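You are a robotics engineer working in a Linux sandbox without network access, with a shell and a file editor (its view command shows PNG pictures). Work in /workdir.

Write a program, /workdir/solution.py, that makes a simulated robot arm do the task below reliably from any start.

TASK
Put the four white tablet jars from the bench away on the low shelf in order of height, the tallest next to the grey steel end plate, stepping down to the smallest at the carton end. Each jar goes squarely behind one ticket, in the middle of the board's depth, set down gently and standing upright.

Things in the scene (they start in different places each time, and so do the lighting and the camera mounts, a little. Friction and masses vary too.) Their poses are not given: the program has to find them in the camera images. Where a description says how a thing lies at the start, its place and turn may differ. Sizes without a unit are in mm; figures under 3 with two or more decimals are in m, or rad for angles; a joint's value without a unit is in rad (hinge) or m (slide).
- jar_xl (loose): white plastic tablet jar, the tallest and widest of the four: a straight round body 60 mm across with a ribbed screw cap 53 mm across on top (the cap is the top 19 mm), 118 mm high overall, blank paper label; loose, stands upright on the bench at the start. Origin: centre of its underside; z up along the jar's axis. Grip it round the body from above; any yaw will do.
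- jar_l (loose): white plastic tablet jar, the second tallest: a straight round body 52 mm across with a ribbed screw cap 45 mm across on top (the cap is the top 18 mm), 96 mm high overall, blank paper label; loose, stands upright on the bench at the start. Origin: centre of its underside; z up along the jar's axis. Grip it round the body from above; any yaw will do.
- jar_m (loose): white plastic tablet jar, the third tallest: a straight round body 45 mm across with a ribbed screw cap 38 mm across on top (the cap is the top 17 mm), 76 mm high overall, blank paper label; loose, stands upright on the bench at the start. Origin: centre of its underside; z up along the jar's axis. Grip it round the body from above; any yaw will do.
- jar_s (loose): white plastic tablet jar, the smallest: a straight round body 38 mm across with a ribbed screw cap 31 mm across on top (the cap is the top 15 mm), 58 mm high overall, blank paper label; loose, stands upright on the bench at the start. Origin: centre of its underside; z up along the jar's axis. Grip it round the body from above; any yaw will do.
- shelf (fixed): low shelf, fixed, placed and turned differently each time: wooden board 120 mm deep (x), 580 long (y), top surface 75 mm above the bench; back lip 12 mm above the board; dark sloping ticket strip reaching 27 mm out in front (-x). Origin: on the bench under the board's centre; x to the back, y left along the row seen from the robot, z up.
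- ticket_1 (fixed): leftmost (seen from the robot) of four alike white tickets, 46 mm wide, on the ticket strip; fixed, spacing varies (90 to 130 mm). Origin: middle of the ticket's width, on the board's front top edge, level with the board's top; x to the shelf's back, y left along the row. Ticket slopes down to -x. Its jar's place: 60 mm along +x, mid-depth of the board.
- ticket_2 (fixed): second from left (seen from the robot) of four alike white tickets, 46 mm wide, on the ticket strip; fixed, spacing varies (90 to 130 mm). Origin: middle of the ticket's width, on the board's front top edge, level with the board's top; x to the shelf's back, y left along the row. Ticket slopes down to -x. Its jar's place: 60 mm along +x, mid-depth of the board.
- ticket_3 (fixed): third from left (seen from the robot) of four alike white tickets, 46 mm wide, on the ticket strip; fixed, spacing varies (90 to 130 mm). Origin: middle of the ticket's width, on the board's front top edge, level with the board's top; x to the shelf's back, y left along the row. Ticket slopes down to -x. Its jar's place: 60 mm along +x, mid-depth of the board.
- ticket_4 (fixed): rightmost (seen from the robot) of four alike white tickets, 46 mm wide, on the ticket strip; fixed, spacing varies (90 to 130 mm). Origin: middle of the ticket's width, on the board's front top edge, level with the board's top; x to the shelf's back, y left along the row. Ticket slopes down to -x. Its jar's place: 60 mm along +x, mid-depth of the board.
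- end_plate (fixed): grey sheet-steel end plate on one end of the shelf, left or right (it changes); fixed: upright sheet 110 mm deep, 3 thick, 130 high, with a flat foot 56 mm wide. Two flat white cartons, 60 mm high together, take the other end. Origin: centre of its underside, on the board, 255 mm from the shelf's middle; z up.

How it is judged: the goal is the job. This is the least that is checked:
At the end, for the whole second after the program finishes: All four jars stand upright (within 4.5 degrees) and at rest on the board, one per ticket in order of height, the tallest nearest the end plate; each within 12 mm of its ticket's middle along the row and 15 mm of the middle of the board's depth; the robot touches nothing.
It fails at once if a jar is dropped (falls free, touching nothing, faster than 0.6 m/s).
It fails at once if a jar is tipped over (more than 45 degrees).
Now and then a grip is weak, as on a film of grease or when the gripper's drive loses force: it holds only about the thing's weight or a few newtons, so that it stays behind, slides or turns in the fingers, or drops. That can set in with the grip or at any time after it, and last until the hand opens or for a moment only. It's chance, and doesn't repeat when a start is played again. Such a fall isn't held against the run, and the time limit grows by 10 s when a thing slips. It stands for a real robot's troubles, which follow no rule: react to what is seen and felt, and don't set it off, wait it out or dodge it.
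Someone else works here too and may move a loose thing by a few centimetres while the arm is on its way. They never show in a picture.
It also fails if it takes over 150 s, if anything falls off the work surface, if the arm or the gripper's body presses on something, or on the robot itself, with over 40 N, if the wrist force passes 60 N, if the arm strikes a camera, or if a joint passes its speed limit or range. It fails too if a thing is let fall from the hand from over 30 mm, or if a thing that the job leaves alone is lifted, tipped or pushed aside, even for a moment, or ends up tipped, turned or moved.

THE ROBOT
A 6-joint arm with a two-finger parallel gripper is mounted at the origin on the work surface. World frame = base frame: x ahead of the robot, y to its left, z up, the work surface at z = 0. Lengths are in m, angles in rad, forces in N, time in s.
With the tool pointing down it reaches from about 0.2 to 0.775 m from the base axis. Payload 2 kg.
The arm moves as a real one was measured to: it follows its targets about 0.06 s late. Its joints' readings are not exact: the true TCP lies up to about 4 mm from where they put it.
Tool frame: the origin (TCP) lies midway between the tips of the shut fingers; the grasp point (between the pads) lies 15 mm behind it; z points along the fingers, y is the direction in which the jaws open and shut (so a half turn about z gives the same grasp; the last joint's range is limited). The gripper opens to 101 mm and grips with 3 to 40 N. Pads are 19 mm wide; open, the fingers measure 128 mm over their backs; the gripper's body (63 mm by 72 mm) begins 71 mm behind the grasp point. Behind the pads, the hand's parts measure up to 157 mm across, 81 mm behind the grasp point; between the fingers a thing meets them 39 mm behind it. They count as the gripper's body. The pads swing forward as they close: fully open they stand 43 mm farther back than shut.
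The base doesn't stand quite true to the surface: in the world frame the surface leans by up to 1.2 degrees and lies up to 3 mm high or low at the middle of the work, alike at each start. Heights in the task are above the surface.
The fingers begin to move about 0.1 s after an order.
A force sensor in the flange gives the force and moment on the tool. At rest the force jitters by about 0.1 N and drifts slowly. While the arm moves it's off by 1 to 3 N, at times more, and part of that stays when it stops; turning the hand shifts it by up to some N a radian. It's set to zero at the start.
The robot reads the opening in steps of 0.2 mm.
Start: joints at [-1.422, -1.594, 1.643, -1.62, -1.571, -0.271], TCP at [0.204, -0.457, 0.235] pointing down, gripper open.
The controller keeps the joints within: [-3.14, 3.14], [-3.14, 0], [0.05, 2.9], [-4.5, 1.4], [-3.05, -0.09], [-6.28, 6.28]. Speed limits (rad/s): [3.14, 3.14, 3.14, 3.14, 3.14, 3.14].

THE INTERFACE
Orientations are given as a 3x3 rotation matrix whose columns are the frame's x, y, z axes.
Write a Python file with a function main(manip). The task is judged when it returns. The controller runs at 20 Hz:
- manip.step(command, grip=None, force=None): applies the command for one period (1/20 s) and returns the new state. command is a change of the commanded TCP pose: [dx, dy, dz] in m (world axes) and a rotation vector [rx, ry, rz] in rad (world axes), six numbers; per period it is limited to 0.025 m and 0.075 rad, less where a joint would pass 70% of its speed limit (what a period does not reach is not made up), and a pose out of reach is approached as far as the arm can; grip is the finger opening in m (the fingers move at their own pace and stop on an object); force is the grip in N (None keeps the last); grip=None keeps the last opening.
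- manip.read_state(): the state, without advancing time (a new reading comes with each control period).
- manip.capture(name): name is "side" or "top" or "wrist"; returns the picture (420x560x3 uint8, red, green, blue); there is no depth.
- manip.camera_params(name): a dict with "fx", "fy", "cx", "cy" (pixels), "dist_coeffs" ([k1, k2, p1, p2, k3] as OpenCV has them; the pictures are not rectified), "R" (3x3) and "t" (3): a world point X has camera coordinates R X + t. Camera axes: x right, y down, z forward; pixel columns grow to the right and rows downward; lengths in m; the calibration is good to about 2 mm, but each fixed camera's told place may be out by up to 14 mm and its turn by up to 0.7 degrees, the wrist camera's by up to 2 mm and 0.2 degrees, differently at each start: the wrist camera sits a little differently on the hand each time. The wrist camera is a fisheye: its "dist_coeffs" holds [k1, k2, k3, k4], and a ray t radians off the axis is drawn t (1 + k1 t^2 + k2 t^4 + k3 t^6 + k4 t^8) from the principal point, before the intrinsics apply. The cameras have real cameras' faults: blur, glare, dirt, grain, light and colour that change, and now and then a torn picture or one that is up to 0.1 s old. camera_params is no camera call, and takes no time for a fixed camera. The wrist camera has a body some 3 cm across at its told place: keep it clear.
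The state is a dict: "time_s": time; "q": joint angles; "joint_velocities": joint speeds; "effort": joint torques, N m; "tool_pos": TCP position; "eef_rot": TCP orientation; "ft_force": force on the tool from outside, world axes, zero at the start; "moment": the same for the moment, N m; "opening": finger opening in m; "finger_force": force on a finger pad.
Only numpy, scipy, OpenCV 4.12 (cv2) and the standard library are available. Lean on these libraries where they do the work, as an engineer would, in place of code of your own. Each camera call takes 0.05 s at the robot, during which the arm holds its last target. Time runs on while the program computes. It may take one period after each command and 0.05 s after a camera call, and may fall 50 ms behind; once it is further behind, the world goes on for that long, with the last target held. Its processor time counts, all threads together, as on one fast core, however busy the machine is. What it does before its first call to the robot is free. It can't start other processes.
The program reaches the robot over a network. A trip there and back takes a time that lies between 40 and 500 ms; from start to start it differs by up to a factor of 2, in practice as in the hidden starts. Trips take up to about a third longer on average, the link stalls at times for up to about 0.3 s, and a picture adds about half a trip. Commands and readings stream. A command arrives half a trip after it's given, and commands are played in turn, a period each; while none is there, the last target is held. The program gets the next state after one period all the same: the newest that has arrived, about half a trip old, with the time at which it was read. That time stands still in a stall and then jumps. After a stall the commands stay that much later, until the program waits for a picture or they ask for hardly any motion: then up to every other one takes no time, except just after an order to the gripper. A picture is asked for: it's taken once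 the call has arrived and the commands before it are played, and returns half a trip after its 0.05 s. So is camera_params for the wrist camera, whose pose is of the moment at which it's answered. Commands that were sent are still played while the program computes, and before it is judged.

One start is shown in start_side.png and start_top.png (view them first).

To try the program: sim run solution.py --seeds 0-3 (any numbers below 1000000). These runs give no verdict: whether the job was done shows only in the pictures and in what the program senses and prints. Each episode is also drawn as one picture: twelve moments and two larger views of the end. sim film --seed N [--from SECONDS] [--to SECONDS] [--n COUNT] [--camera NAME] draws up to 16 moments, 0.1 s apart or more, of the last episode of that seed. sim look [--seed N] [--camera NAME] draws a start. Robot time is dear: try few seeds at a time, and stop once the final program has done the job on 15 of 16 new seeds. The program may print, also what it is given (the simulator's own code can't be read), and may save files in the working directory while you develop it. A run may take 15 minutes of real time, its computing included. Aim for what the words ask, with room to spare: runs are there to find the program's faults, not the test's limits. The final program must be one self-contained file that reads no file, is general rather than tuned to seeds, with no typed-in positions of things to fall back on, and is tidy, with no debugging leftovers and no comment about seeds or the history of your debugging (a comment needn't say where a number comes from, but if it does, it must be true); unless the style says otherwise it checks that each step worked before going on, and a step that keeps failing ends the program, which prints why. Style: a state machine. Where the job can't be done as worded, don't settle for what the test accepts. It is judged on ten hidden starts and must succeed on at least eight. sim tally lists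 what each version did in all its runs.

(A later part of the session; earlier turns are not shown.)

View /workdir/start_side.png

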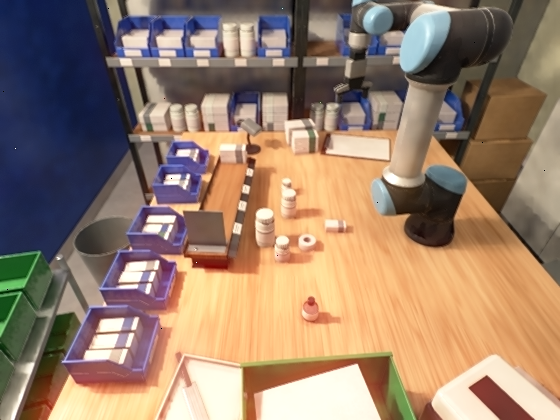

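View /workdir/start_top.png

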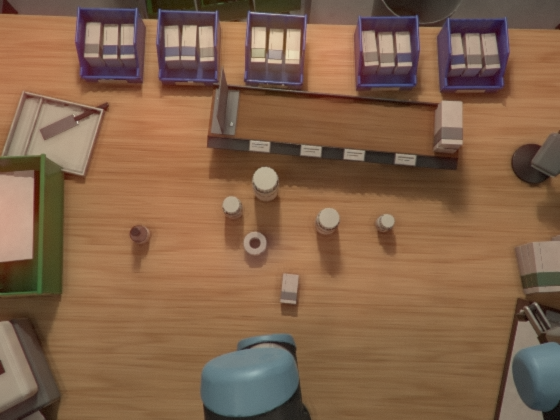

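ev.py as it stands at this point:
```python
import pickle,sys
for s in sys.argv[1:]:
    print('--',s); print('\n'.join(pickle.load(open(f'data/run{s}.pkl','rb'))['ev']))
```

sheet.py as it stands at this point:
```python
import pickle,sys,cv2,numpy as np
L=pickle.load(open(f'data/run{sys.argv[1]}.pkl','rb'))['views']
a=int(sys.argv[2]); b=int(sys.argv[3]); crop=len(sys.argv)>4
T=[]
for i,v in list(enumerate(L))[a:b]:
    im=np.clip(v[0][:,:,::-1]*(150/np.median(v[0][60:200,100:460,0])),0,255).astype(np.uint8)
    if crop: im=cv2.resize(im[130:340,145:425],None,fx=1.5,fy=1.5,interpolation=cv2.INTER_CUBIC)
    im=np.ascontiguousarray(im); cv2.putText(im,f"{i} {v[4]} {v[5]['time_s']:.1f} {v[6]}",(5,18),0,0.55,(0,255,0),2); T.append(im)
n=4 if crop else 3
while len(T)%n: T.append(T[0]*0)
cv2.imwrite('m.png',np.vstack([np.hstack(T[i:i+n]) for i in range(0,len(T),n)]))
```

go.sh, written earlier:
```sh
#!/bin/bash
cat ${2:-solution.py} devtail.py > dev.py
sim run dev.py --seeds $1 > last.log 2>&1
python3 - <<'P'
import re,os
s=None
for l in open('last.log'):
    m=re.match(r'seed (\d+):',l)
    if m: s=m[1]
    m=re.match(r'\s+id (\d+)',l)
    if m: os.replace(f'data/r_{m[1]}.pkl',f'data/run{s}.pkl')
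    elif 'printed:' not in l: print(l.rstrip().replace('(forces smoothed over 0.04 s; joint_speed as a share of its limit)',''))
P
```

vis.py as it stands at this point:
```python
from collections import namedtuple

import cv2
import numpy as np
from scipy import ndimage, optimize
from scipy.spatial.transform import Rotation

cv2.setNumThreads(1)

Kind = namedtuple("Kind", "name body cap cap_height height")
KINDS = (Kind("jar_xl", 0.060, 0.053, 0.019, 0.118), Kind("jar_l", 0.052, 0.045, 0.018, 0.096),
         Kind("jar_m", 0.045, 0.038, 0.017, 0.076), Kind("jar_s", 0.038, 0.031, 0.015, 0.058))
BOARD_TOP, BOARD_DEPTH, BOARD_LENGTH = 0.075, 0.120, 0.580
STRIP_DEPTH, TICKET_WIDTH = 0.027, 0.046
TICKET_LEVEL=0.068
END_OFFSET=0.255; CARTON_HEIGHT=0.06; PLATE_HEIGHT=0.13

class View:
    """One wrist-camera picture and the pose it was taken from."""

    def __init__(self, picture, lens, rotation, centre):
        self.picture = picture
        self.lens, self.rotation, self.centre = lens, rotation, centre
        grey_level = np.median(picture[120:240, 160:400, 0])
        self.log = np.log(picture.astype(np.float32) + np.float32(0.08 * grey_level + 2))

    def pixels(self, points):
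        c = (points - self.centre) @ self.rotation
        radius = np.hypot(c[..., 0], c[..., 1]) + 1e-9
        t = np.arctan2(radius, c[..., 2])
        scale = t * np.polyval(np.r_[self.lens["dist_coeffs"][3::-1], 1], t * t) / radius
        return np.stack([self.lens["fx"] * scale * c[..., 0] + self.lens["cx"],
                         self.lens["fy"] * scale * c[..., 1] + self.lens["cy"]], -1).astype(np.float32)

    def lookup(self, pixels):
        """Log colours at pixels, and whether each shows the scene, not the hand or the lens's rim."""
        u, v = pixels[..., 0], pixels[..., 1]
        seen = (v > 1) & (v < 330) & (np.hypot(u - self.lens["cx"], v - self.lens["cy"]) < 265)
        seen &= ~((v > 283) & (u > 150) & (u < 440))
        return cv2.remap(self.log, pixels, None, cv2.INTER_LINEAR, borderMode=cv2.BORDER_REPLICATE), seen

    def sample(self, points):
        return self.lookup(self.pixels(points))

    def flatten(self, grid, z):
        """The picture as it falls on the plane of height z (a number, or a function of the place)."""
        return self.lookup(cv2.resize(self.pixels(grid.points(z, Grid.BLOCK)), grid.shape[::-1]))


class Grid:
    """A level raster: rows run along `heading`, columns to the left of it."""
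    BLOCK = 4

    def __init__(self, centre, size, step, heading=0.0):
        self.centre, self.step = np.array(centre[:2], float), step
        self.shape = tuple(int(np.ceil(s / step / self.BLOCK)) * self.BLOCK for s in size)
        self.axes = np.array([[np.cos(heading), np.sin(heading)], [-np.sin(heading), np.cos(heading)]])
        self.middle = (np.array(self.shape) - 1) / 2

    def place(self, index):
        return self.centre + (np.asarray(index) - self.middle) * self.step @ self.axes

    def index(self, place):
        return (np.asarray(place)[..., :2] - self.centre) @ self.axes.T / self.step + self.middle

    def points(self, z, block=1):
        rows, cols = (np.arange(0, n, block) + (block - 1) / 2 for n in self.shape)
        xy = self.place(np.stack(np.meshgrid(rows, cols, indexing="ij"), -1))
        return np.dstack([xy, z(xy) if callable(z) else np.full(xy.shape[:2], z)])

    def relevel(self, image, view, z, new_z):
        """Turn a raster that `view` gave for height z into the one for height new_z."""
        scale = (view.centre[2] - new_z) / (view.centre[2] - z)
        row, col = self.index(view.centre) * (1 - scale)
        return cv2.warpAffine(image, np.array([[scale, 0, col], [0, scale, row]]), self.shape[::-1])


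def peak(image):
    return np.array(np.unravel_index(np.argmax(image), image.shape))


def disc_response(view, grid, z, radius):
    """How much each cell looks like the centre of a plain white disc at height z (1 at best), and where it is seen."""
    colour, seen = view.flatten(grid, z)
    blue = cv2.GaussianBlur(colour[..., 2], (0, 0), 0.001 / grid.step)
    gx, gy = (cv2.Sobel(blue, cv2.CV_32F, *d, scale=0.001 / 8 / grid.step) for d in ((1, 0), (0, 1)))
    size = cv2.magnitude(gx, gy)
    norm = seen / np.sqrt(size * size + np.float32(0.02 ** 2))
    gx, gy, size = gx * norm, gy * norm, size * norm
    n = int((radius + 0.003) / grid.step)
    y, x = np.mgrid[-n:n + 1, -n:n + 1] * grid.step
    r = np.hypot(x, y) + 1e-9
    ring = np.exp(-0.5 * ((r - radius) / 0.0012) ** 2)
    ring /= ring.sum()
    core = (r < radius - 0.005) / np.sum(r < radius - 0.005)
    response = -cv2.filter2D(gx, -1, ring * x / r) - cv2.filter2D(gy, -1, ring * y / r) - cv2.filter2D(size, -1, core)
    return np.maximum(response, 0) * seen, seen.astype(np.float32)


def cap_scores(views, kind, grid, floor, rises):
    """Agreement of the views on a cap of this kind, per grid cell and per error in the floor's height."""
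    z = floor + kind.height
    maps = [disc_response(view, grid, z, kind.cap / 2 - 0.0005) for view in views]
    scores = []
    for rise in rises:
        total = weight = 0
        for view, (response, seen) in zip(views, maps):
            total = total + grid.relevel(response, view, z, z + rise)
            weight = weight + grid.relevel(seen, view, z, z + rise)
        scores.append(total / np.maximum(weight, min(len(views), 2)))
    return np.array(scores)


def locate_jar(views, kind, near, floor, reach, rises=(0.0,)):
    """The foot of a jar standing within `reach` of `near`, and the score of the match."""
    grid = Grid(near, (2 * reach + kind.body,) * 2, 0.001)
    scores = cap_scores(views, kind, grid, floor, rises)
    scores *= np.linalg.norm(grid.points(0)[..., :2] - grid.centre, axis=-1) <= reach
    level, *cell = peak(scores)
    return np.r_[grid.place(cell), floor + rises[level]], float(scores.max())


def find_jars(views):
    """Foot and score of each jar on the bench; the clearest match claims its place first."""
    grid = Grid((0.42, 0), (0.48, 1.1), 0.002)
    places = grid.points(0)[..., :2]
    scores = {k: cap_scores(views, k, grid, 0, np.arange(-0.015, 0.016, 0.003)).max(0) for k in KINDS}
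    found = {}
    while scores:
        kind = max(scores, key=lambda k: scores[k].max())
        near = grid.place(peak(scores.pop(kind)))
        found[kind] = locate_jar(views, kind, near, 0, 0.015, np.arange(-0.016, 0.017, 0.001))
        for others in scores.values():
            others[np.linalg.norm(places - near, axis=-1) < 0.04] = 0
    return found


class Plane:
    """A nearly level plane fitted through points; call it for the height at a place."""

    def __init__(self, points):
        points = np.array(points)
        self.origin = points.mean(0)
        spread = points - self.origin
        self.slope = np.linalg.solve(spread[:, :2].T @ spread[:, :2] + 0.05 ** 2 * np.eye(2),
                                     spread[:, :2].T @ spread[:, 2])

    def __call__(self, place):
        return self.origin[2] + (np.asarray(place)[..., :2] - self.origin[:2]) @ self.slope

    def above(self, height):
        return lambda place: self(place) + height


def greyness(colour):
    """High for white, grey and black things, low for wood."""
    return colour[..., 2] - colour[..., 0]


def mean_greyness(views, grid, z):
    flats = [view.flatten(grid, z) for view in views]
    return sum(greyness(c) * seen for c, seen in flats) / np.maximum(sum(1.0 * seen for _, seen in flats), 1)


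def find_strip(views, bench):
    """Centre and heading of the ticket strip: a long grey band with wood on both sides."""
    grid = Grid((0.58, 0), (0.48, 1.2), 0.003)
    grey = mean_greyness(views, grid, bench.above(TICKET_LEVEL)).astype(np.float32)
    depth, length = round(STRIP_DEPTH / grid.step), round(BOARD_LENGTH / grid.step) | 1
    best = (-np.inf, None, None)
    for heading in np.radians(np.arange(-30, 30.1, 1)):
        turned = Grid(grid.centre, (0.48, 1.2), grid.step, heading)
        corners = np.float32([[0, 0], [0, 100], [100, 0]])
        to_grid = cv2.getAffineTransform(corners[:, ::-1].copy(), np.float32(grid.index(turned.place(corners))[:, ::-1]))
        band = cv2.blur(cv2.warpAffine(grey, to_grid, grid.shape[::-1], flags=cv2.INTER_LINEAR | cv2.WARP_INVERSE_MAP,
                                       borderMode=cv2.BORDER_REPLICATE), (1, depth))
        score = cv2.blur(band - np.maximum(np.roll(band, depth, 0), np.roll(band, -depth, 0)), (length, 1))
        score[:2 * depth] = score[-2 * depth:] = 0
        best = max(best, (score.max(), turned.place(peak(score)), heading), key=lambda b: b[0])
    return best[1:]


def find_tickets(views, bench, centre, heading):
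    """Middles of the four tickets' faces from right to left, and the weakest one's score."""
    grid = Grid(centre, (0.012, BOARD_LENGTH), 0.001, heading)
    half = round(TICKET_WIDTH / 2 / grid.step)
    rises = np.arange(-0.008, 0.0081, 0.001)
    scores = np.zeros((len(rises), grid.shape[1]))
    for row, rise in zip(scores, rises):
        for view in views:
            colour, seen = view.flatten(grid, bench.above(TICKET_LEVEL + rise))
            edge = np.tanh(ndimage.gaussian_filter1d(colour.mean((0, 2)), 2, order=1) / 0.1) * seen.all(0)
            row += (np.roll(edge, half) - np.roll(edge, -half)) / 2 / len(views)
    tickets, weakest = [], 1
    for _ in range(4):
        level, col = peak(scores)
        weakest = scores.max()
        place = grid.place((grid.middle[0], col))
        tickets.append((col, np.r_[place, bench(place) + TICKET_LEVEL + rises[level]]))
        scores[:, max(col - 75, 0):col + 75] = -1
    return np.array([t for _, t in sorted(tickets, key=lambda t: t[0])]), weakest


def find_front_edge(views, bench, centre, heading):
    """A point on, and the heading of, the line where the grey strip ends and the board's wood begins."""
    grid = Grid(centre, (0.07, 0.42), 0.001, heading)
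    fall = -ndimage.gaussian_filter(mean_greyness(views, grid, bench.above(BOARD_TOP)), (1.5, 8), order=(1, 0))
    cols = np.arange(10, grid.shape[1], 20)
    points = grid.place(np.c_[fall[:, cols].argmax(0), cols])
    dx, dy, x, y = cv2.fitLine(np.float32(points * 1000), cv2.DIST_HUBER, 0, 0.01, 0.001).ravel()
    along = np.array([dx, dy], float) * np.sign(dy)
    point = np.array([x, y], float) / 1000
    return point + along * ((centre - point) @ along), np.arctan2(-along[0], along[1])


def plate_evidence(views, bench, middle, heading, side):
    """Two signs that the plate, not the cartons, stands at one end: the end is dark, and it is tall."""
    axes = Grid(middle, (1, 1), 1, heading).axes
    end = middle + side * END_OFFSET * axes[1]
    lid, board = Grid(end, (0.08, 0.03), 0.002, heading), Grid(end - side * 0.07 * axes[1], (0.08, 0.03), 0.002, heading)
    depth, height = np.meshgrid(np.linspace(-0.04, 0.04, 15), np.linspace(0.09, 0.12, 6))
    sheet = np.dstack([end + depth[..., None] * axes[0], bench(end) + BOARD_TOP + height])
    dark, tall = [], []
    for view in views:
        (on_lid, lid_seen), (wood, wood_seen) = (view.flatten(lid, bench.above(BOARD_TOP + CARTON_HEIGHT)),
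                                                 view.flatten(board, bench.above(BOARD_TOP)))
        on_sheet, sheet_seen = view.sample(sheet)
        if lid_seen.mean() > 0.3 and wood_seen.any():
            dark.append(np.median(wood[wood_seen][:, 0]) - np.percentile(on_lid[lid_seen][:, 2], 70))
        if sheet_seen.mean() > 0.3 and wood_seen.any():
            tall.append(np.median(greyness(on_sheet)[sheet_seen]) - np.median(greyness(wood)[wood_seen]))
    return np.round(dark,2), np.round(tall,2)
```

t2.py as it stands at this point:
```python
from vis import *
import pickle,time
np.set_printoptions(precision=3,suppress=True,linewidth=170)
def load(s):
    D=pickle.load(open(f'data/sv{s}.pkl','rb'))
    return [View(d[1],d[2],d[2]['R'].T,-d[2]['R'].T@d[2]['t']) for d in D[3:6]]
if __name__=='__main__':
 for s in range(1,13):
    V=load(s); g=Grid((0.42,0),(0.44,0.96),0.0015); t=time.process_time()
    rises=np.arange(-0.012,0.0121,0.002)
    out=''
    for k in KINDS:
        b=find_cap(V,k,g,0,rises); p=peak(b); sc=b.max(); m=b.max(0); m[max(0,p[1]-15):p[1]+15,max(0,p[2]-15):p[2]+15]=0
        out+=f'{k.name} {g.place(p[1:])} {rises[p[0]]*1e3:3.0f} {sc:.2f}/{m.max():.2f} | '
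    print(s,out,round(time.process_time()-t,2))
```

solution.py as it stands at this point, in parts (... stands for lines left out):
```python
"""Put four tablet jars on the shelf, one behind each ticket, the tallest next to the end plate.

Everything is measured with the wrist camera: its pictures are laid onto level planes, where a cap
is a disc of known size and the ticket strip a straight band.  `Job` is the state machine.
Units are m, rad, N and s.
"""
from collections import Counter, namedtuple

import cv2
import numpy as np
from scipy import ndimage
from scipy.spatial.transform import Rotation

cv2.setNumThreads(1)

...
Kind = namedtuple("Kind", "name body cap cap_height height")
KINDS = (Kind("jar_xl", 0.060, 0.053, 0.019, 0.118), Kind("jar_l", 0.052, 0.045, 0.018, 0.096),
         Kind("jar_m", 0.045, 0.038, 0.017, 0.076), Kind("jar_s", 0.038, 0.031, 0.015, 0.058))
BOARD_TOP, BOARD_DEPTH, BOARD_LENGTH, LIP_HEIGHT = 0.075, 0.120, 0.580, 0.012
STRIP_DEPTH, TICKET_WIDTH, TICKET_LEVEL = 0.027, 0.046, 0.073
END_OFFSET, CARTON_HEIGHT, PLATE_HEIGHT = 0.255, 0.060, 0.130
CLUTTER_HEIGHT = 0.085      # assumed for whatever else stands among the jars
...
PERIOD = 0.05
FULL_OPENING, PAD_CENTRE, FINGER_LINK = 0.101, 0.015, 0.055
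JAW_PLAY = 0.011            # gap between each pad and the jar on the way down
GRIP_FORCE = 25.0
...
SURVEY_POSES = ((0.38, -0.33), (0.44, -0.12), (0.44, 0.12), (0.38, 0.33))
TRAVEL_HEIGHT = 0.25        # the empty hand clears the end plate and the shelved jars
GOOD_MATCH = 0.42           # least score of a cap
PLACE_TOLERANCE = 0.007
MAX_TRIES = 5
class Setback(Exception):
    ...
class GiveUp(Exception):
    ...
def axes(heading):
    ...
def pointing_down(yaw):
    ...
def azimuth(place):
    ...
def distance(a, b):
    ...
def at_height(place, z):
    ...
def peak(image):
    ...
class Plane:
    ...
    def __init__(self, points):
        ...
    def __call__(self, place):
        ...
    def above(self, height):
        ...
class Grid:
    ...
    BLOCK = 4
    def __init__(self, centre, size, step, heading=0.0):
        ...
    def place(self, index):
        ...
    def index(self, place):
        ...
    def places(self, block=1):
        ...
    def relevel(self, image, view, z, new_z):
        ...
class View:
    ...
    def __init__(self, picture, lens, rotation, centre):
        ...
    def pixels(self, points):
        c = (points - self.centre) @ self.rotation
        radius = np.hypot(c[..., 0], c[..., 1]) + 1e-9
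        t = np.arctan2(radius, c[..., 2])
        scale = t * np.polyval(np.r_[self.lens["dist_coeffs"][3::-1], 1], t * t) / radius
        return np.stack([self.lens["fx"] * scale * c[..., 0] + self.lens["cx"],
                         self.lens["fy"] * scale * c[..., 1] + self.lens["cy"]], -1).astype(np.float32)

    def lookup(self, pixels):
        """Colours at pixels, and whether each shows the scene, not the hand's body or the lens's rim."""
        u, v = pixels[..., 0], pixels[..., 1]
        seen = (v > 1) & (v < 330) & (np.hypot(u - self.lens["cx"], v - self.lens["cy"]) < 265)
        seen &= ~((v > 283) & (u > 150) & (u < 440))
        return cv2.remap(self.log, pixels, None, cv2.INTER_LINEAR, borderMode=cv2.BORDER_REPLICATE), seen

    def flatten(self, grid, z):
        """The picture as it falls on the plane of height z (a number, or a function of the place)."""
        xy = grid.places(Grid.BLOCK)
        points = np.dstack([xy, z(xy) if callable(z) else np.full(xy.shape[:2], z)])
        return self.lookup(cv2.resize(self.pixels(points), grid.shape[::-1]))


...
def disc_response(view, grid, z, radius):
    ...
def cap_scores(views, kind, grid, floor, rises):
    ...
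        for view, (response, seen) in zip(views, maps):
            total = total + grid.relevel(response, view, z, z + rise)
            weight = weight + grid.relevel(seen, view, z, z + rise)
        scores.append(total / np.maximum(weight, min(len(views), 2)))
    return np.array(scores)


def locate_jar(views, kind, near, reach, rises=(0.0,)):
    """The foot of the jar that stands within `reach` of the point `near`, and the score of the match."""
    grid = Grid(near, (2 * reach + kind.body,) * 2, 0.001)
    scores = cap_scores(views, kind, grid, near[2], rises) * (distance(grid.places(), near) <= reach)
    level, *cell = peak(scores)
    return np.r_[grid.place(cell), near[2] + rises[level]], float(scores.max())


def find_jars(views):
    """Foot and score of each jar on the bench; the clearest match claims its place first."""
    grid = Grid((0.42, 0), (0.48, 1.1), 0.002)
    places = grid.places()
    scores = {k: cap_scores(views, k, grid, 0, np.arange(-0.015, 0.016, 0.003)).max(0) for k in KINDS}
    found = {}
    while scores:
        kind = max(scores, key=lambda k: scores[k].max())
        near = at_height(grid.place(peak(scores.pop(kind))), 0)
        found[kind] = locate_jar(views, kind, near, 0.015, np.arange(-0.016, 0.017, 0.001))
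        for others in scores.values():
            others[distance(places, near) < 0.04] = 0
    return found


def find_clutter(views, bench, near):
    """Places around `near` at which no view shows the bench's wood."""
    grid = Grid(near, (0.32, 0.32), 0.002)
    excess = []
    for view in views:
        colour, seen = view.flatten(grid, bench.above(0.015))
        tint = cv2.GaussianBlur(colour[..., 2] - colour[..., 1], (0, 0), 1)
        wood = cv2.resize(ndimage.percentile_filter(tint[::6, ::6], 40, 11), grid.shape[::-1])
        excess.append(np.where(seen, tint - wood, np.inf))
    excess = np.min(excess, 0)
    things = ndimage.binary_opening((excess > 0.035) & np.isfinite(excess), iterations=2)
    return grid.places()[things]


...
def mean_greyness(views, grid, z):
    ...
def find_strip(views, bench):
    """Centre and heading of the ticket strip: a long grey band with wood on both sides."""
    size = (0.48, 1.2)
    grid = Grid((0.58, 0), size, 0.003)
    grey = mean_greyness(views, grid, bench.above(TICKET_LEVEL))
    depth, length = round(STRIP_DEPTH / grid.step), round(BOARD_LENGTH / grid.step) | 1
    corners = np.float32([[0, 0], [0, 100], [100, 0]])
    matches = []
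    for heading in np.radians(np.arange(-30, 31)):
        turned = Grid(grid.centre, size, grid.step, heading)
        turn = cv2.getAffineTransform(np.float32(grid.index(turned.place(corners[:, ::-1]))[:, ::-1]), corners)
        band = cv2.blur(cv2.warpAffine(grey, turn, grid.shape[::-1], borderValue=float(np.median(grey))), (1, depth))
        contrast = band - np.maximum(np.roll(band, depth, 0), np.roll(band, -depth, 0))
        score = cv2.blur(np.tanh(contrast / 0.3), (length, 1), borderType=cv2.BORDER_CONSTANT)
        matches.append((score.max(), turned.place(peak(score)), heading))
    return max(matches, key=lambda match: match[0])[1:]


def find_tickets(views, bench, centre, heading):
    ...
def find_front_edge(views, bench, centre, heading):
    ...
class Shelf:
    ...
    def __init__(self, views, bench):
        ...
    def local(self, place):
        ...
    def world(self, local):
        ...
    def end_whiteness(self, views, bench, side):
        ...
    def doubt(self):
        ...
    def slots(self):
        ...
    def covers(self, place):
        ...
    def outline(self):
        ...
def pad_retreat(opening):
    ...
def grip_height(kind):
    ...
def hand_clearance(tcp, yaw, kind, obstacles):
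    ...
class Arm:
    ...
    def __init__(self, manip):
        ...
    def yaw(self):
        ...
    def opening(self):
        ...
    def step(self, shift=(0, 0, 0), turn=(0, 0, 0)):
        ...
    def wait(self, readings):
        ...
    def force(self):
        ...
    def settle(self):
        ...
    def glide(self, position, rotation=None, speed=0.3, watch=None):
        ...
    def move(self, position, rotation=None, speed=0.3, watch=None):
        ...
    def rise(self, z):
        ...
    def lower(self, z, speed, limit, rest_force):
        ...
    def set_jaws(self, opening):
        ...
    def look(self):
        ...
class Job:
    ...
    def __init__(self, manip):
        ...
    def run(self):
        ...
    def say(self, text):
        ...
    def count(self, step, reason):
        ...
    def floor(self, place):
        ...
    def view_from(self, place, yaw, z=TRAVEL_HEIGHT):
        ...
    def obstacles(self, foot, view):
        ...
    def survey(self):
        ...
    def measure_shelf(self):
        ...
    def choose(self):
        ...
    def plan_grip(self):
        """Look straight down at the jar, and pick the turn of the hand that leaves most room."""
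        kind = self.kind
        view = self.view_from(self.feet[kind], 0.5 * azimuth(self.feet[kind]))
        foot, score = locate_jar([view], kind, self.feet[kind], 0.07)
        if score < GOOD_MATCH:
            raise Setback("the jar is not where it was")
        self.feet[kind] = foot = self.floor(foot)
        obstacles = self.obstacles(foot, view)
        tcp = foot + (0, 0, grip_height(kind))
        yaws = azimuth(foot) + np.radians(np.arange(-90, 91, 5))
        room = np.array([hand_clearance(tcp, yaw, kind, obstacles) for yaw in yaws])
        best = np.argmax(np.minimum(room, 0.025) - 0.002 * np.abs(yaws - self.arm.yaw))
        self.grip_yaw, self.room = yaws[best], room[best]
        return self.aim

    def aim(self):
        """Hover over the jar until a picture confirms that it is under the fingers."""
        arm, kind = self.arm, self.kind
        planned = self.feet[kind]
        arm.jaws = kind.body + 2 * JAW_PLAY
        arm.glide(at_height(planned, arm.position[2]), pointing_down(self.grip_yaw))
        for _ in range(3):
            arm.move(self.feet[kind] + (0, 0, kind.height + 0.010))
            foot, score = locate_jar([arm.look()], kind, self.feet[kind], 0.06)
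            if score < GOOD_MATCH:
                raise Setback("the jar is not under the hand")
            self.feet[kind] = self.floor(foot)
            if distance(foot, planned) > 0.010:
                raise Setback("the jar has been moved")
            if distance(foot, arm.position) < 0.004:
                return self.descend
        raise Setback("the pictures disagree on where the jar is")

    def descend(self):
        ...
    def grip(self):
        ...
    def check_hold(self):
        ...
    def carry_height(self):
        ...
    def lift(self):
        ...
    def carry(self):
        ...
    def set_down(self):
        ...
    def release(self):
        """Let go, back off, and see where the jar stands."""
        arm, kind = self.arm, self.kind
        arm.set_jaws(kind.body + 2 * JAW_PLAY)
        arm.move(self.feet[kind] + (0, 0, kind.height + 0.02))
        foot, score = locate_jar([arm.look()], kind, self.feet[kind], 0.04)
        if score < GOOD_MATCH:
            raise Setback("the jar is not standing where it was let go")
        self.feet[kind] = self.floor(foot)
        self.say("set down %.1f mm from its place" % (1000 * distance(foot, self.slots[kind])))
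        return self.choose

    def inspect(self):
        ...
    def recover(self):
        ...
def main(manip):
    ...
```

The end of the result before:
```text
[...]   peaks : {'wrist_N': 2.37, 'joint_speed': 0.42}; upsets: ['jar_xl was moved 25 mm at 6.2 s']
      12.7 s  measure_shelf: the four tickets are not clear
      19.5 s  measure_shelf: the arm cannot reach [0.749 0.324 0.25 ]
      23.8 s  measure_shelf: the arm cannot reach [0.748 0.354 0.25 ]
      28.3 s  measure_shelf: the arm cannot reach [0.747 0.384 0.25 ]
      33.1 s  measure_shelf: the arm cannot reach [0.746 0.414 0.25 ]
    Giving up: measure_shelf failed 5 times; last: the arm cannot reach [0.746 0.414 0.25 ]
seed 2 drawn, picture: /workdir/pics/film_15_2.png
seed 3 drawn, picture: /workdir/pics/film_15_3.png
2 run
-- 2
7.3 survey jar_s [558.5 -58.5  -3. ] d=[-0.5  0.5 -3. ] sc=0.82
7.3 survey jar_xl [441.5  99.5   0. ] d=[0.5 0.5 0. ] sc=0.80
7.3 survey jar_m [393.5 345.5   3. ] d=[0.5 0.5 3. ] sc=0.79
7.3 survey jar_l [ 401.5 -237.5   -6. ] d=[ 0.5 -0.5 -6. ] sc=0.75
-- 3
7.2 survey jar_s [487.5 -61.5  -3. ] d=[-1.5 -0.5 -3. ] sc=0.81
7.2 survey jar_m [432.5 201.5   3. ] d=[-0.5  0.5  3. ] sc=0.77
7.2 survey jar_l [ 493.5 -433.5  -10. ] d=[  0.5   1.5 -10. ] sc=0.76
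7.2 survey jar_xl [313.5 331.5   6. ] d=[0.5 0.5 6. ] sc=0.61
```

```bash
cd /workdir; cat > t6.py <<'E'
from solution import *
import pickle,sys
rows=[]
for s in (2,3):
    L=pickle.load(open(f'data/run{s}.pkl','rb'))['views']; V=[View(*v[:4]) for v in L]
    J=find_jars(V[:4]); b=Plane([j[0] for j in J.values()])
    g=Grid((0.58,0),(0.48,1.2),0.003)
    r=[]
    for n in (4,6):
        print(find_strip(V[:n],b)); r.append(np.clip(mean_greyness(V[:n],g,b.above(0.073))*150+180,0,255))
    rows.append(np.hstack(r))
cv2.imwrite('m.png',cv2.resize(np.vstack(rows).astype(np.uint8),None,fx=2,fy=2))
E
python3 t6.py
```

View /workdir/m.png

```text
(array([ 0.60183658, -0.11182873]), np.float64(-0.08726646259971647))
(array([0.79140443, 0.17921681]), np.float64(0.017453292519943295))
(array([ 0.62277137, -0.1297733 ]), np.float64(0.017453292519943295))
(array([0.79702959, 0.18918947]), np.float64(0.03490658503988659))
```

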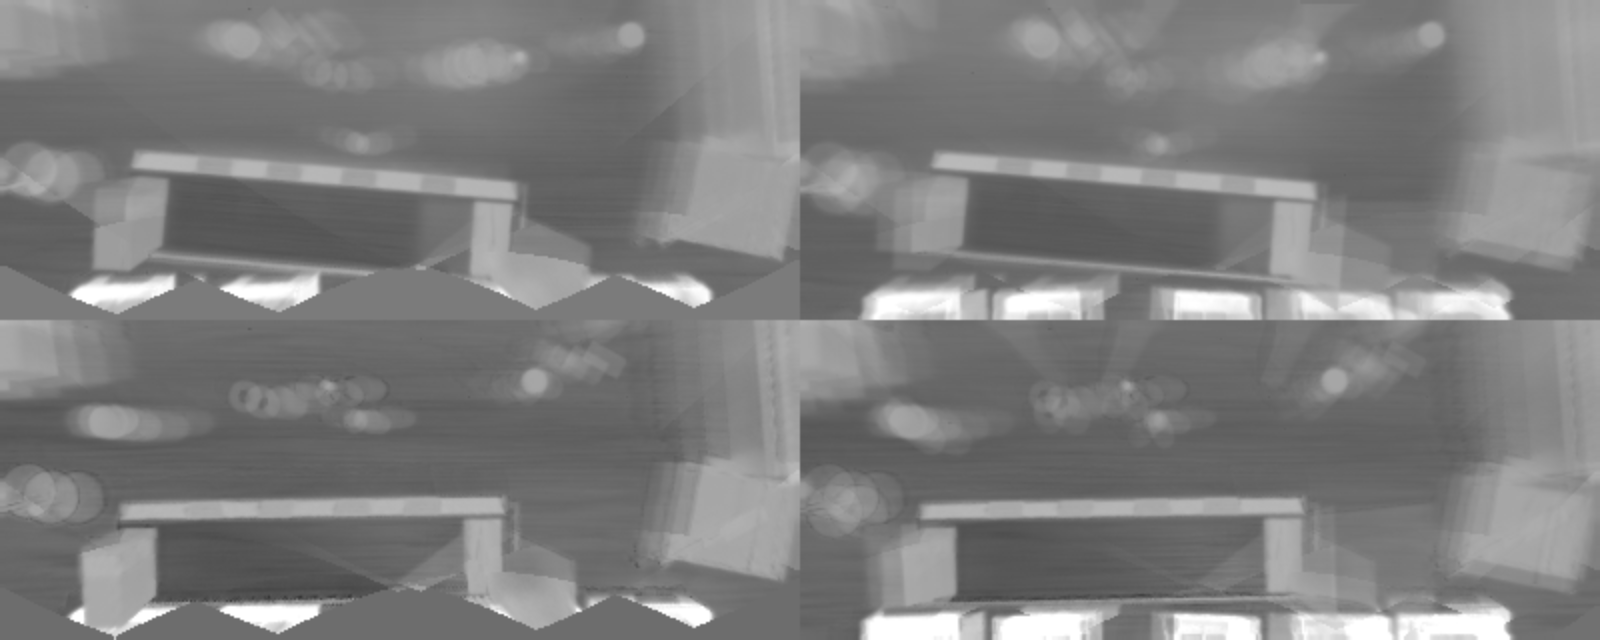

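```bash
cd /workdir; python3 - <<'E'
s=open('solution.py').read()
s=s.replace('''    size = (0.48, 1.2)
    grid = Grid((0.58, 0), size, 0.003)''','''    size = (0.42, 1.2)
    grid = Grid((0.57, 0), size, 0.003)''')
s=s.replace('''        contrast = band - np.maximum(np.roll(band, depth, 0), np.roll(band, -depth, 0))
''','''        contrast = band - np.max([np.roll(band, k * depth, 0) for k in (1, -1, -2)], 0)
        contrast[:depth] = contrast[-3 * depth:] = 0
''')
s=s.replace("a long grey band with wood on both sides","a long grey band with wood before and behind it")
open('solution.py','w').write(s)
E
python3 t6.py; ./go.sh 2-3; python3 ev.py 2 3; python3 sheet.py 2 6 30 c
```

View /workdir/m.png

```text
(array([ 0.60132527, -0.10663596]), np.float64(-0.08726646259971647))
(array([ 0.6010638 , -0.10962454]), np.float64(-0.08726646259971647))
(array([ 0.62161293, -0.1206176 ]), np.float64(0.017453292519943295))
(array([ 0.62171764, -0.12661669]), np.float64(0.017453292519943295))
seed 2: ran (40.09 s, 0.66 s of it while the program computed)
  peaks : {'wrist_N': 3.47, 'joint_speed': 0.38}; upsets: ['jar_xl was moved 19 mm at 17.1 s']
      12.4 s  the end plate is on the left
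      17.9 s  jar_xl: aim: the jar is not under the hand
      23.2 s  jar_xl: aim: the jar is not under the hand
      27.7 s  jar_xl: aim: the jar is not under the hand
      32.9 s  jar_xl: aim: the jar is not under the hand
      38.7 s  jar_xl: aim: the jar is not under the hand
    Giving up: aim failed 5 times; last: the jar is not under the hand
seed 3: ran (45.75 s, 0.68 s of it while the program computed)
  peaks : {'wrist_N': 3.63, 'joint_speed': 0.37}; upsets: ['jar_xl was moved 25 mm at 6.2 s']
      12.3 s  the end plate is on the left
      19.3 s  jar_xl: aim: the jar is not under the hand
      25.6 s  jar_xl: aim: the jar is not under the hand
      31.9 s  jar_xl: aim: the jar is not under the hand
      38.1 s  jar_xl: aim: the jar is not under the hand
      44.4 s  jar_xl: aim: the jar is not under the hand
    Giving up: aim failed 5 times; last: the jar is not under the hand
seed 2 drawn, picture: /workdir/pics/film_17_2.png
seed 3 drawn, picture: /workdir/pics/film_17_3.png
2 run
-- 2
7.3 survey jar_s [558.5 -58.5  -3. ] d=[-0.5  0.5 -3. ] sc=0.82
7.3 survey jar_xl [441.5  99.5   0. ] d=[0.5 0.5 0. ] sc=0.80
7.3 survey jar_m [393.5 345.5   3. ] d=[0.5 0.5 3. ] sc=0.79
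7.3 survey jar_l [ 401.5 -237.5   -6. ] d=[ 0.5 -0.5 -6. ] sc=0.75
shelf [ 0.61550862 -0.11088831] -0.087 tk 0.72 lead 0.16 [[-14.5, -169.5], [-14.5, -64.5], [-14.5, 48.5], [-14.5, 167.5]] slope [-0.00142694  0.01634726] z -0.0022
15.1 plan_grip jar_xl [441. 100.   0.] d=[-0.5  0.5  0. ] sc=0.86
yaw -47 room 26
17.9 aim jar_xl [458.5  92.5  -0.6] d=[17.5 -7.5  0. ] sc=0.23
21.0 plan_grip jar_xl [458.5  90.5  -0.6] d=[17.5 -9.5  0. ] sc=0.85
yaw -14 room 26
23.2 aim jar_xl [459.   92.   -0.8] d=[0.5 1.5 0. ] sc=0.33
25.6 plan_grip jar_xl [458.   91.   -0.8] d=[-0.5  0.5  0. ] sc=0.86
yaw -19 room 28
27.7 aim jar_xl [458.5  91.5  -0.8] d=[0.5 0.5 0. ] sc=0.34
30.0 plan_grip jar_xl [458.5  90.5  -0.8] d=[ 0.5 -0.5  0. ] sc=0.85
yaw -44 room 25
32.9 aim jar_xl [458.   92.   -0.8] d=[-0.5  1.5  0. ] sc=0.41
35.9 plan_grip jar_xl [458.   91.   -0.8] d=[-0.5  0.5  0. ] sc=0.86
yaw -44 room 25
38.7 aim jar_xl [458.5  91.5  -0.8] d=[0.5 0.5 0. ] sc=0.39
-- 3
7.2 survey jar_s [487.5 -61.5  -3. ] d=[-1.5 -0.5 -3. ] sc=0.81
7.2 survey jar_m [432.5 201.5   3. ] d=[-0.5  0.5  3. ] sc=0.77
7.2 survey jar_l [ 493.5 -433.5  -10. ] d=[  0.5   1.5 -10. ] sc=0.76
7.2 survey jar_xl [313.5 331.5   6. ] d=[0.5 0.5 6. ] sc=0.61
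shelf [ 0.63455116 -0.12342863] 0.015 tk 0.78 lead 0.59 [[-12.4, -168.5], [-12.7, -62.5], [-13.0, 52.5], [-13.3, 156.5]] slope [-0.00322931  0.01999168] z -0.0012
16.3 plan_grip jar_xl [302. 355.   6.] d=[-11.5  23.5   0. ] sc=0.85
yaw -40 room 24
19.3 aim jar_xl [317.5 345.5   6.4] d=[15.5 -9.5  0. ] sc=0.07
22.5 plan_grip jar_xl [301.5 355.5   6.4] d=[-0.5  0.5  0. ] sc=0.78
yaw -40 room 24
25.6 aim jar_xl [317.  346.    6.4] d=[15.5 -9.5  0. ] sc=0.08
28.8 plan_grip jar_xl [302.  355.    6.4] d=[ 0.5 -0.5  0. ] sc=0.80
yaw -40 room 24
31.9 aim jar_xl [317.5 345.5   6.4] d=[15.5 -9.5  0. ] sc=0.07
35.1 plan_grip jar_xl [301.5 355.5   6.4] d=[-0.5  0.5  0. ] sc=0.80
yaw -40 room 24
38.1 aim jar_xl [317.  346.    6.4] d=[15.5 -9.5  0. ] sc=0.08
41.4 plan_grip jar_xl [302.  355.    6.4] d=[ 0.5 -0.5  0. ] sc=0.81
yaw -40 room 24
44.4 aim jar_xl [317.5 345.5   6.4] d=[15.5 -9.5  0. ] sc=0.07
```

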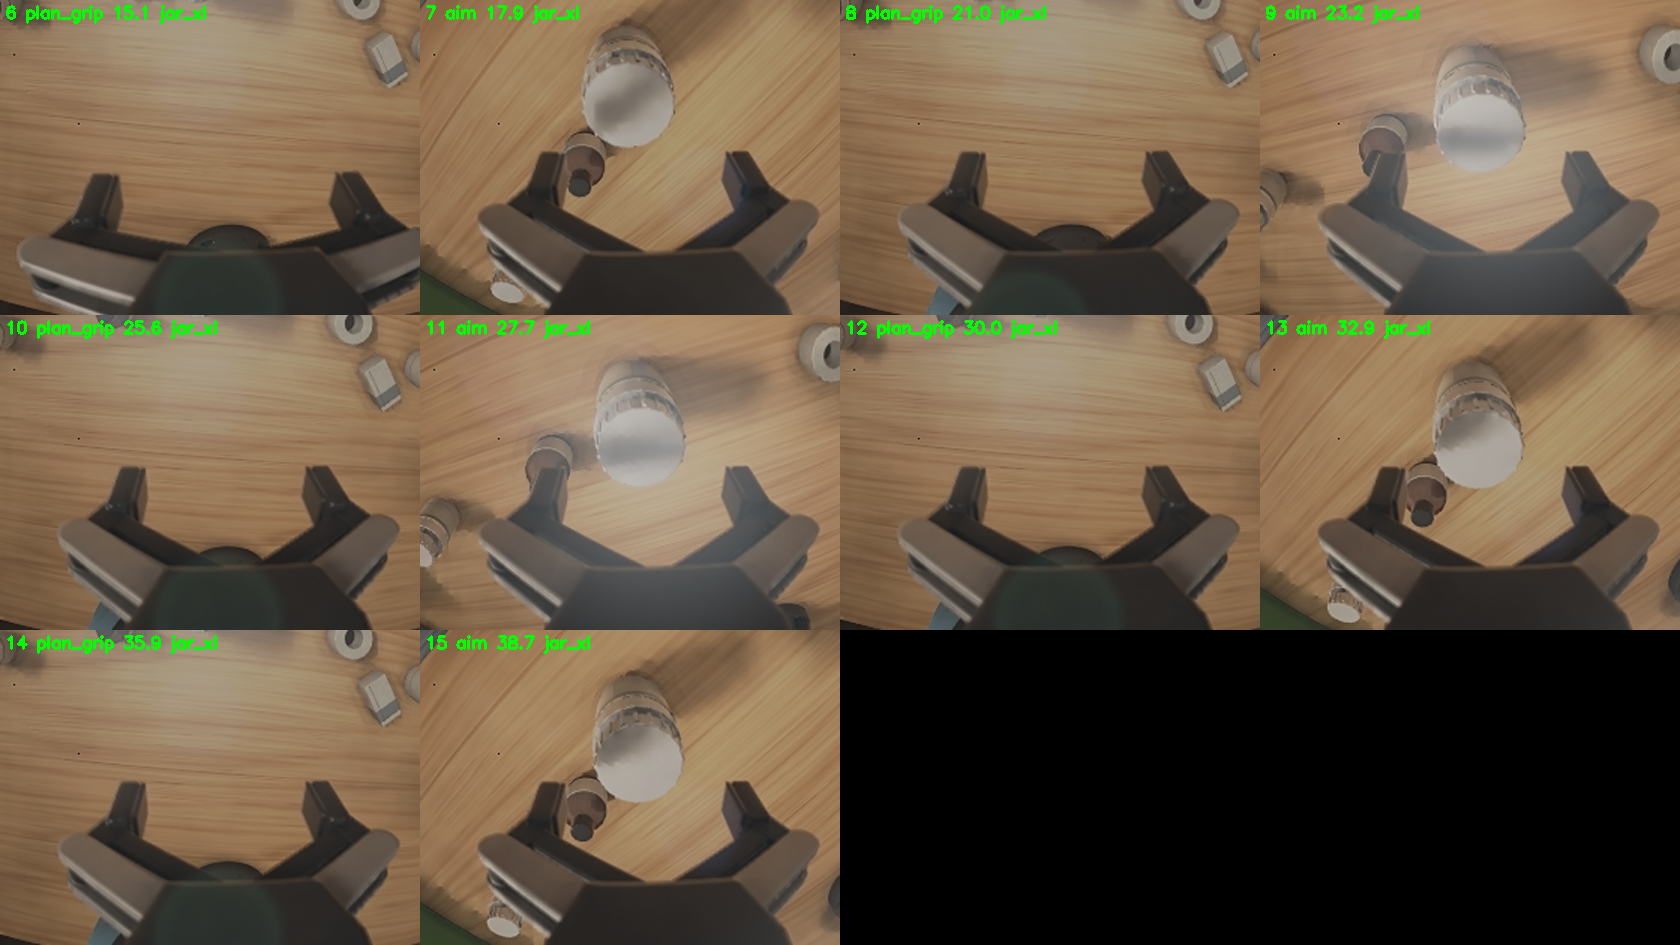

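```bash
cd /workdir; python3 sheet.py 3 4 10
```

View /workdir/m.png

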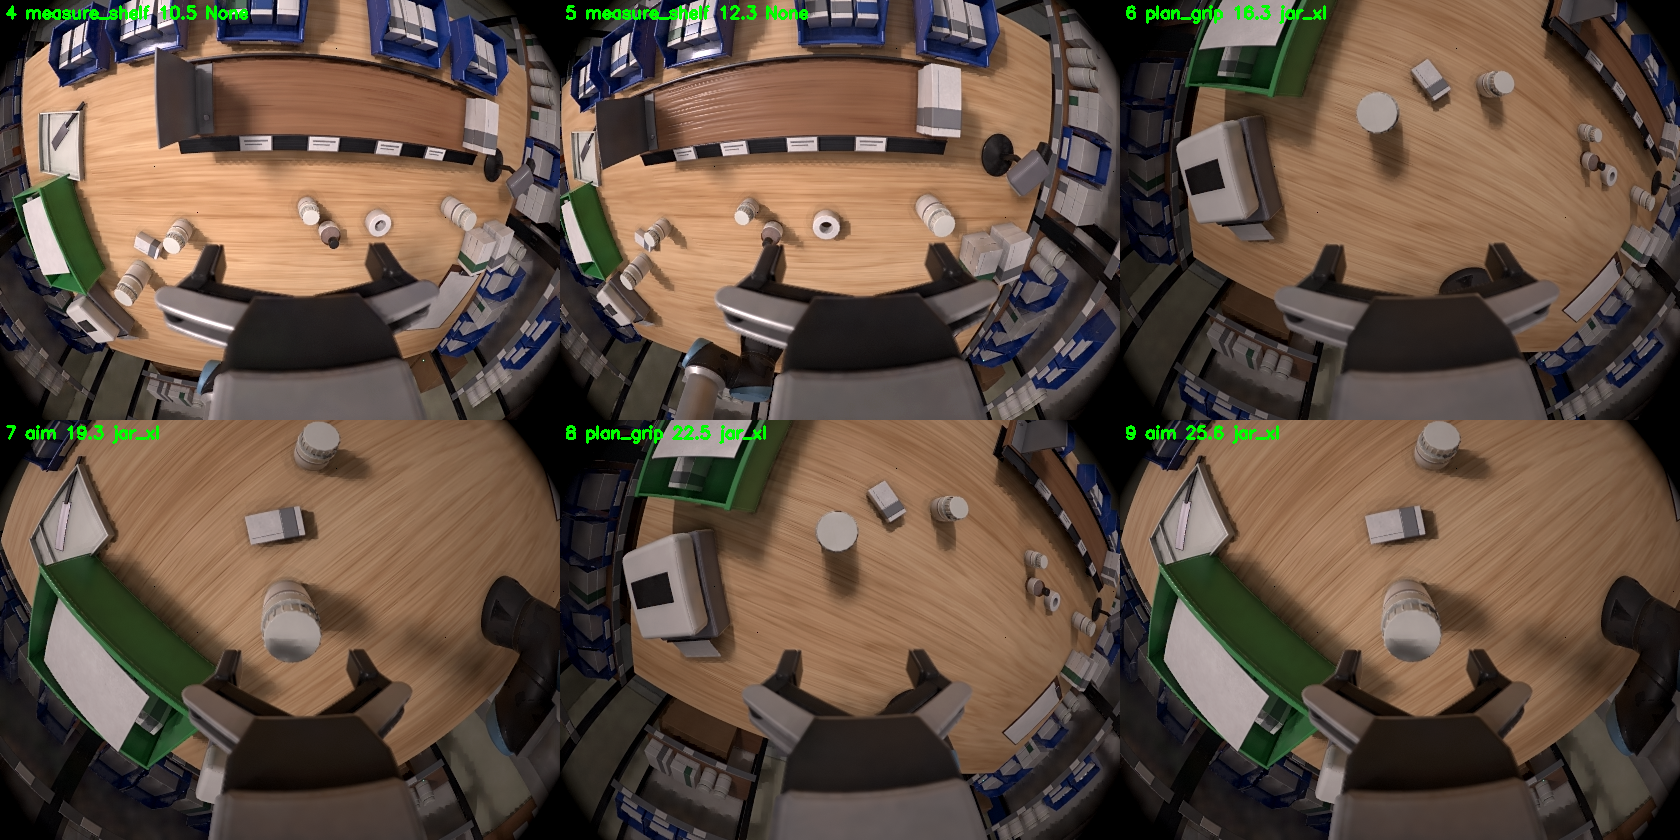

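```bash
cd /workdir; python3 - <<'E'
s=open('solution.py').read()
s=s.replace('''from collections import Counter, namedtuple
''','''from collections import Counter, namedtuple
from functools import cached_property
''')
s=s.replace('''    def lookup(self, pixels):
        """Colours at pixels, and whether each shows the scene, not the hand's body or the lens's rim."""
        u, v = pixels[..., 0], pixels[..., 1]
        seen = (v > 1) & (v < 330) & (np.hypot(u - self.lens["cx"], v - self.lens["cy"]) < 265)
        seen &= ~((v > 283) & (u > 150) & (u < 440))
        return cv2.remap(self.log, pixels, None, cv2.INTER_LINEAR, borderMode=cv2.BORDER_REPLICATE), seen
''','''    @cached_property
    def edges(self):
        """Edges of brightness or colour: cosine and sine of twice the normal's angle, times a strength below 1."""
        red, green, blue = cv2.split(cv2.GaussianBlur(self.log, (0, 0), 1.0))
        xx = yy = xy = 0
        for channel in (green, 2.5 * (blue - red)):
            gx, gy = (cv2.Sobel(channel, cv2.CV_32F, *d, scale=1 / 8) for d in ((1, 0), (0, 1)))
            xx, yy, xy = xx + gx * gx, yy + gy * gy, xy + gx * gy
        return np.dstack([xx - yy, 2 * xy]) / (xx + yy + 0.04 ** 2)[..., None]

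    def lookup(self, image, pixels):
        """Values at pixels, and whether each shows the scene, not the hand's body or the lens's rim."""
        u, v = pixels[..., 0], pixels[..., 1]
        seen = (v > 1) & (v < 330) & (np.hypot(u - self.lens["cx"], v - self.lens["cy"]) < 265)
        seen &= ~((v > 283) & (u > 150) & (u < 440))
        return cv2.remap(image, pixels, None, cv2.INTER_LINEAR, borderMode=cv2.BORDER_REPLICATE), seen
''')
s=s.replace("return self.lookup(cv2.resize(","return self.lookup(self.log, cv2.resize(")
s=s.replace('''def locate_jar(views, kind, near, reach, rises=(0.0,)):
    """The foot of the jar that stands within `reach` of the point `near`, and the score of the match."""
    grid = Grid(near, (2 * reach + kind.body,) * 2, 0.001)
    scores = cap_scores(views, kind, grid, near[2], rises) * (distance(grid.places(), near) <= reach)
    level, *cell = peak(scores)
    return np.r_[grid.place(cell), near[2] + rises[level]], float(scores.max())
''','''def triangulate_jar(views, kind, near):
    """The foot, with its height, of the jar that stands on the bench close to `near`, and the match's score."""
    grid = Grid(near, (0.03 + kind.body,) * 2, 0.001)
    rises = np.arange(-0.016, 0.017, 0.001)
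    scores = cap_scores(views, kind, grid, 0, rises) * (distance(grid.places(), near) <= 0.015)
    level, *cell = peak(scores)
    return np.r_[grid.place(cell), rises[level]], float(scores.max())
''')
s=s.replace('''        near = at_height(grid.place(peak(scores.pop(kind))), 0)
        found[kind] = locate_jar(views, kind, near, 0.015, np.arange(-0.016, 0.017, 0.001))
''','''        near = grid.place(peak(scores.pop(kind)))
        found[kind] = triangulate_jar(views, kind, near)
''')
s=s.replace('''def find_clutter(''','''def outline_scores(view, kind, feet):
    """How well the picture's edges follow the outline of a jar standing at each of the feet (1 at best)."""
    sight = (view.centre - feet)[:, None]
    span, bearing = np.hypot(sight[..., 0], sight[..., 1]), np.arctan2(sight[..., 1], sight[..., 0])
    graze = np.arccos(np.minimum(kind.body / 2 / (span + 1e-9), 1))
    rim, sides = np.linspace(0, 2 * np.pi, 36, endpoint=False), np.repeat([-1, 1], 6)
    angle = bearing + np.hstack([np.tile(rim, (len(feet), 1)), sides * graze, np.linspace(-0.8, 0.8, 8) * graze])
    radius = np.repeat([kind.cap / 2, kind.body / 2], [36, 20])
    z = np.r_[np.full(36, kind.height), np.tile(np.linspace(0.1, 0.85, 6), 2) * (kind.height - kind.cap_height),
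              np.full(8, 0.001)]
    points = np.stack([radius * np.cos(angle), radius * np.sin(angle), np.broadcast_to(z, angle.shape)], -1)
    tangents = np.stack([-np.sin(angle), np.cos(angle), np.zeros_like(angle)], -1)
    tangents[:, 36:48] = (0, 0, 1)
    pixels = view.pixels(feet[:, None] + points)
    run = view.pixels(feet[:, None] + points + 0.001 * tangents) - pixels
    normal = 2 * np.arctan2(run[..., 0], -run[..., 1])
    edges, seen = view.lookup(view.edges, pixels)
    match = (edges[..., 0] * np.cos(normal) + edges[..., 1] * np.sin(normal)) * seen
    shown = np.where(z < kind.height, span > kind.body, True)      # seen from straight above, the cap hides the rest
    return (match * shown).sum(1) / shown.sum(1)


def locate_jar(view, kind, near, reach):
    """The foot of the jar that stands within `reach` of the point `near` and at its height, and the score."""
    foot = near
    for radius, step in ((reach, 0.002), (0.003, 0.0005)):
        places = Grid(foot, (2 * radius,) * 2, step).places().reshape(-1, 2)
        places = places[distance(places, foot) <= radius]
        feet = np.c_[places, np.full(len(places), near[2])]
        scores = outline_scores(view, kind, feet)
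        foot = feet[scores.argmax()]
    return foot, float(scores.max())


def find_clutter(''')
s=s.replace("locate_jar([view], ","locate_jar(view, ").replace("locate_jar([arm.look()], ","locate_jar(arm.look(), ")
open('solution.py','w').write(s)
E
cat > t7.py <<'E'
from solution import *
import pickle,sys,time
np.set_printoptions(precision=1,suppress=True)
for s,near in ((2,[.441,.1,0]),(3,[.313,.33,.006])):
    L=pickle.load(open(f'data/run{s}.pkl','rb'))['views']
    for v in L[6:12]:
        V=View(*v[:4]); t=time.process_time(); f,sc=locate_jar(V,KINDS[0],np.array(near),0.07); t=time.process_time()-t
        print(v[4],f*1e3,round(sc,2),round(t,2),[round(locate_jar(V,k,np.array(near),0.07)[1],2) for k in KINDS[1:]], round(locate_jar(V,KINDS[0],f+[0.08,0,0],0.06)[1],2))
for s in range(1,13):
    D=pickle.load(open(f'data/sv{s}.pkl','rb'))
    V=[View(d[1],d[2],d[2]['R'].T,-d[2]['R'].T@d[2]['t']) for d in D[3:6]]
    o=''
    for k,(f,_) in find_jars(V).items():
        v=min(V,key=lambda v:distance(v.centre,f)); g,sc=locate_jar(v,k,f,0.07); o+=f'{k.name} {distance(f,g)*1e3:.1f} {sc:.2f} | '
    print(s,o)
E
python3 t7.py
```

```text
plan_grip [441.3 100.2   0. ] 0.89 0.09 [0.37, 0.5, 0.31] 0.14
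aim [458.8  92.2   0. ] 0.82 0.07 [0.43, 0.33, 0.34] 0.22
plan_grip [457.3  91.8   0. ] 0.87 0.07 [0.38, 0.51, 0.34] 0.14
aim [458.2  91.2   0. ] 0.72 0.07 [0.35, 0.29, 0.26] 0.22
plan_grip [457.8  91.2   0. ] 0.89 0.07 [0.37, 0.52, 0.26] 0.16
aim [458.2  91.2   0. ] 0.69 0.06 [0.34, 0.27, 0.26] 0.21
plan_grip [302.7 354.8   6. ] 0.94 0.07 [0.44, 0.5, 0.39] 0.43
aim [302.7 354.8   6. ] 0.82 0.07 [0.48, 0.36, 0.31] 0.27
plan_grip [302.7 354.8   6. ] 0.94 0.05 [0.45, 0.48, 0.36] 0.3
aim [303.2 354.8   6. ] 0.82 0.05 [0.49, 0.36, 0.32] 0.27
plan_grip [301.8 355.8   6. ] 0.95 0.05 [0.45, 0.48, 0.36] 0.29
aim [302.7 354.8   6. ] 0.82 0.05 [0.48, 0.37, 0.32] 0.28
1 jar_xl 3.0 0.87 | jar_s 2.8 0.78 | jar_l 2.6 0.49 | jar_m 0.8 0.86 | 
2 jar_xl 0.8 0.82 | jar_s 0.8 0.88 | jar_m 0.4 0.88 | jar_l 1.8 0.80 | 
3 jar_m 0.4 0.87 | jar_s 0.8 0.89 | jar_l 1.3 0.86 | jar_xl 1.8 0.57 | 
4 jar_s 0.4 0.94 | jar_xl 1.8 0.94 | jar_l 1.8 0.90 | jar_m 0.8 0.92 | 
5 jar_l 1.1 0.90 | jar_m 0.8 0.88 | jar_s 0.4 0.90 | jar_xl 1.3 0.90 | 
6 jar_s 2.6 0.80 | jar_xl 1.8 0.83 | jar_m 0.4 0.72 | jar_l 0.8 0.90 | 
7 jar_s 0.4 0.89 | jar_m 0.4 0.90 | jar_l 1.8 0.86 | jar_xl 1.8 0.86 | 
8 jar_s 2.4 0.67 | jar_l 2.4 0.82 | jar_xl 2.2 0.60 | jar_m 1.5 0.63 | 
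9 jar_l 1.8 0.89 | jar_s 1.9 0.88 | jar_xl 0.4 0.79 | jar_m 0.8 0.77 | 
10 jar_s 0.4 0.91 | jar_m 2.2 0.88 | jar_l 0.8 0.85 | jar_xl 1.5 0.91 | 
11 jar_l 1.3 0.88 | jar_xl 0.8 0.91 | jar_m 0.4 0.89 | jar_s 1.1 0.85 | 
12 jar_l 0.8 0.90 | jar_xl 0.8 0.91 | jar_s 0.8 0.91 | jar_m 1.8 0.88 |
```

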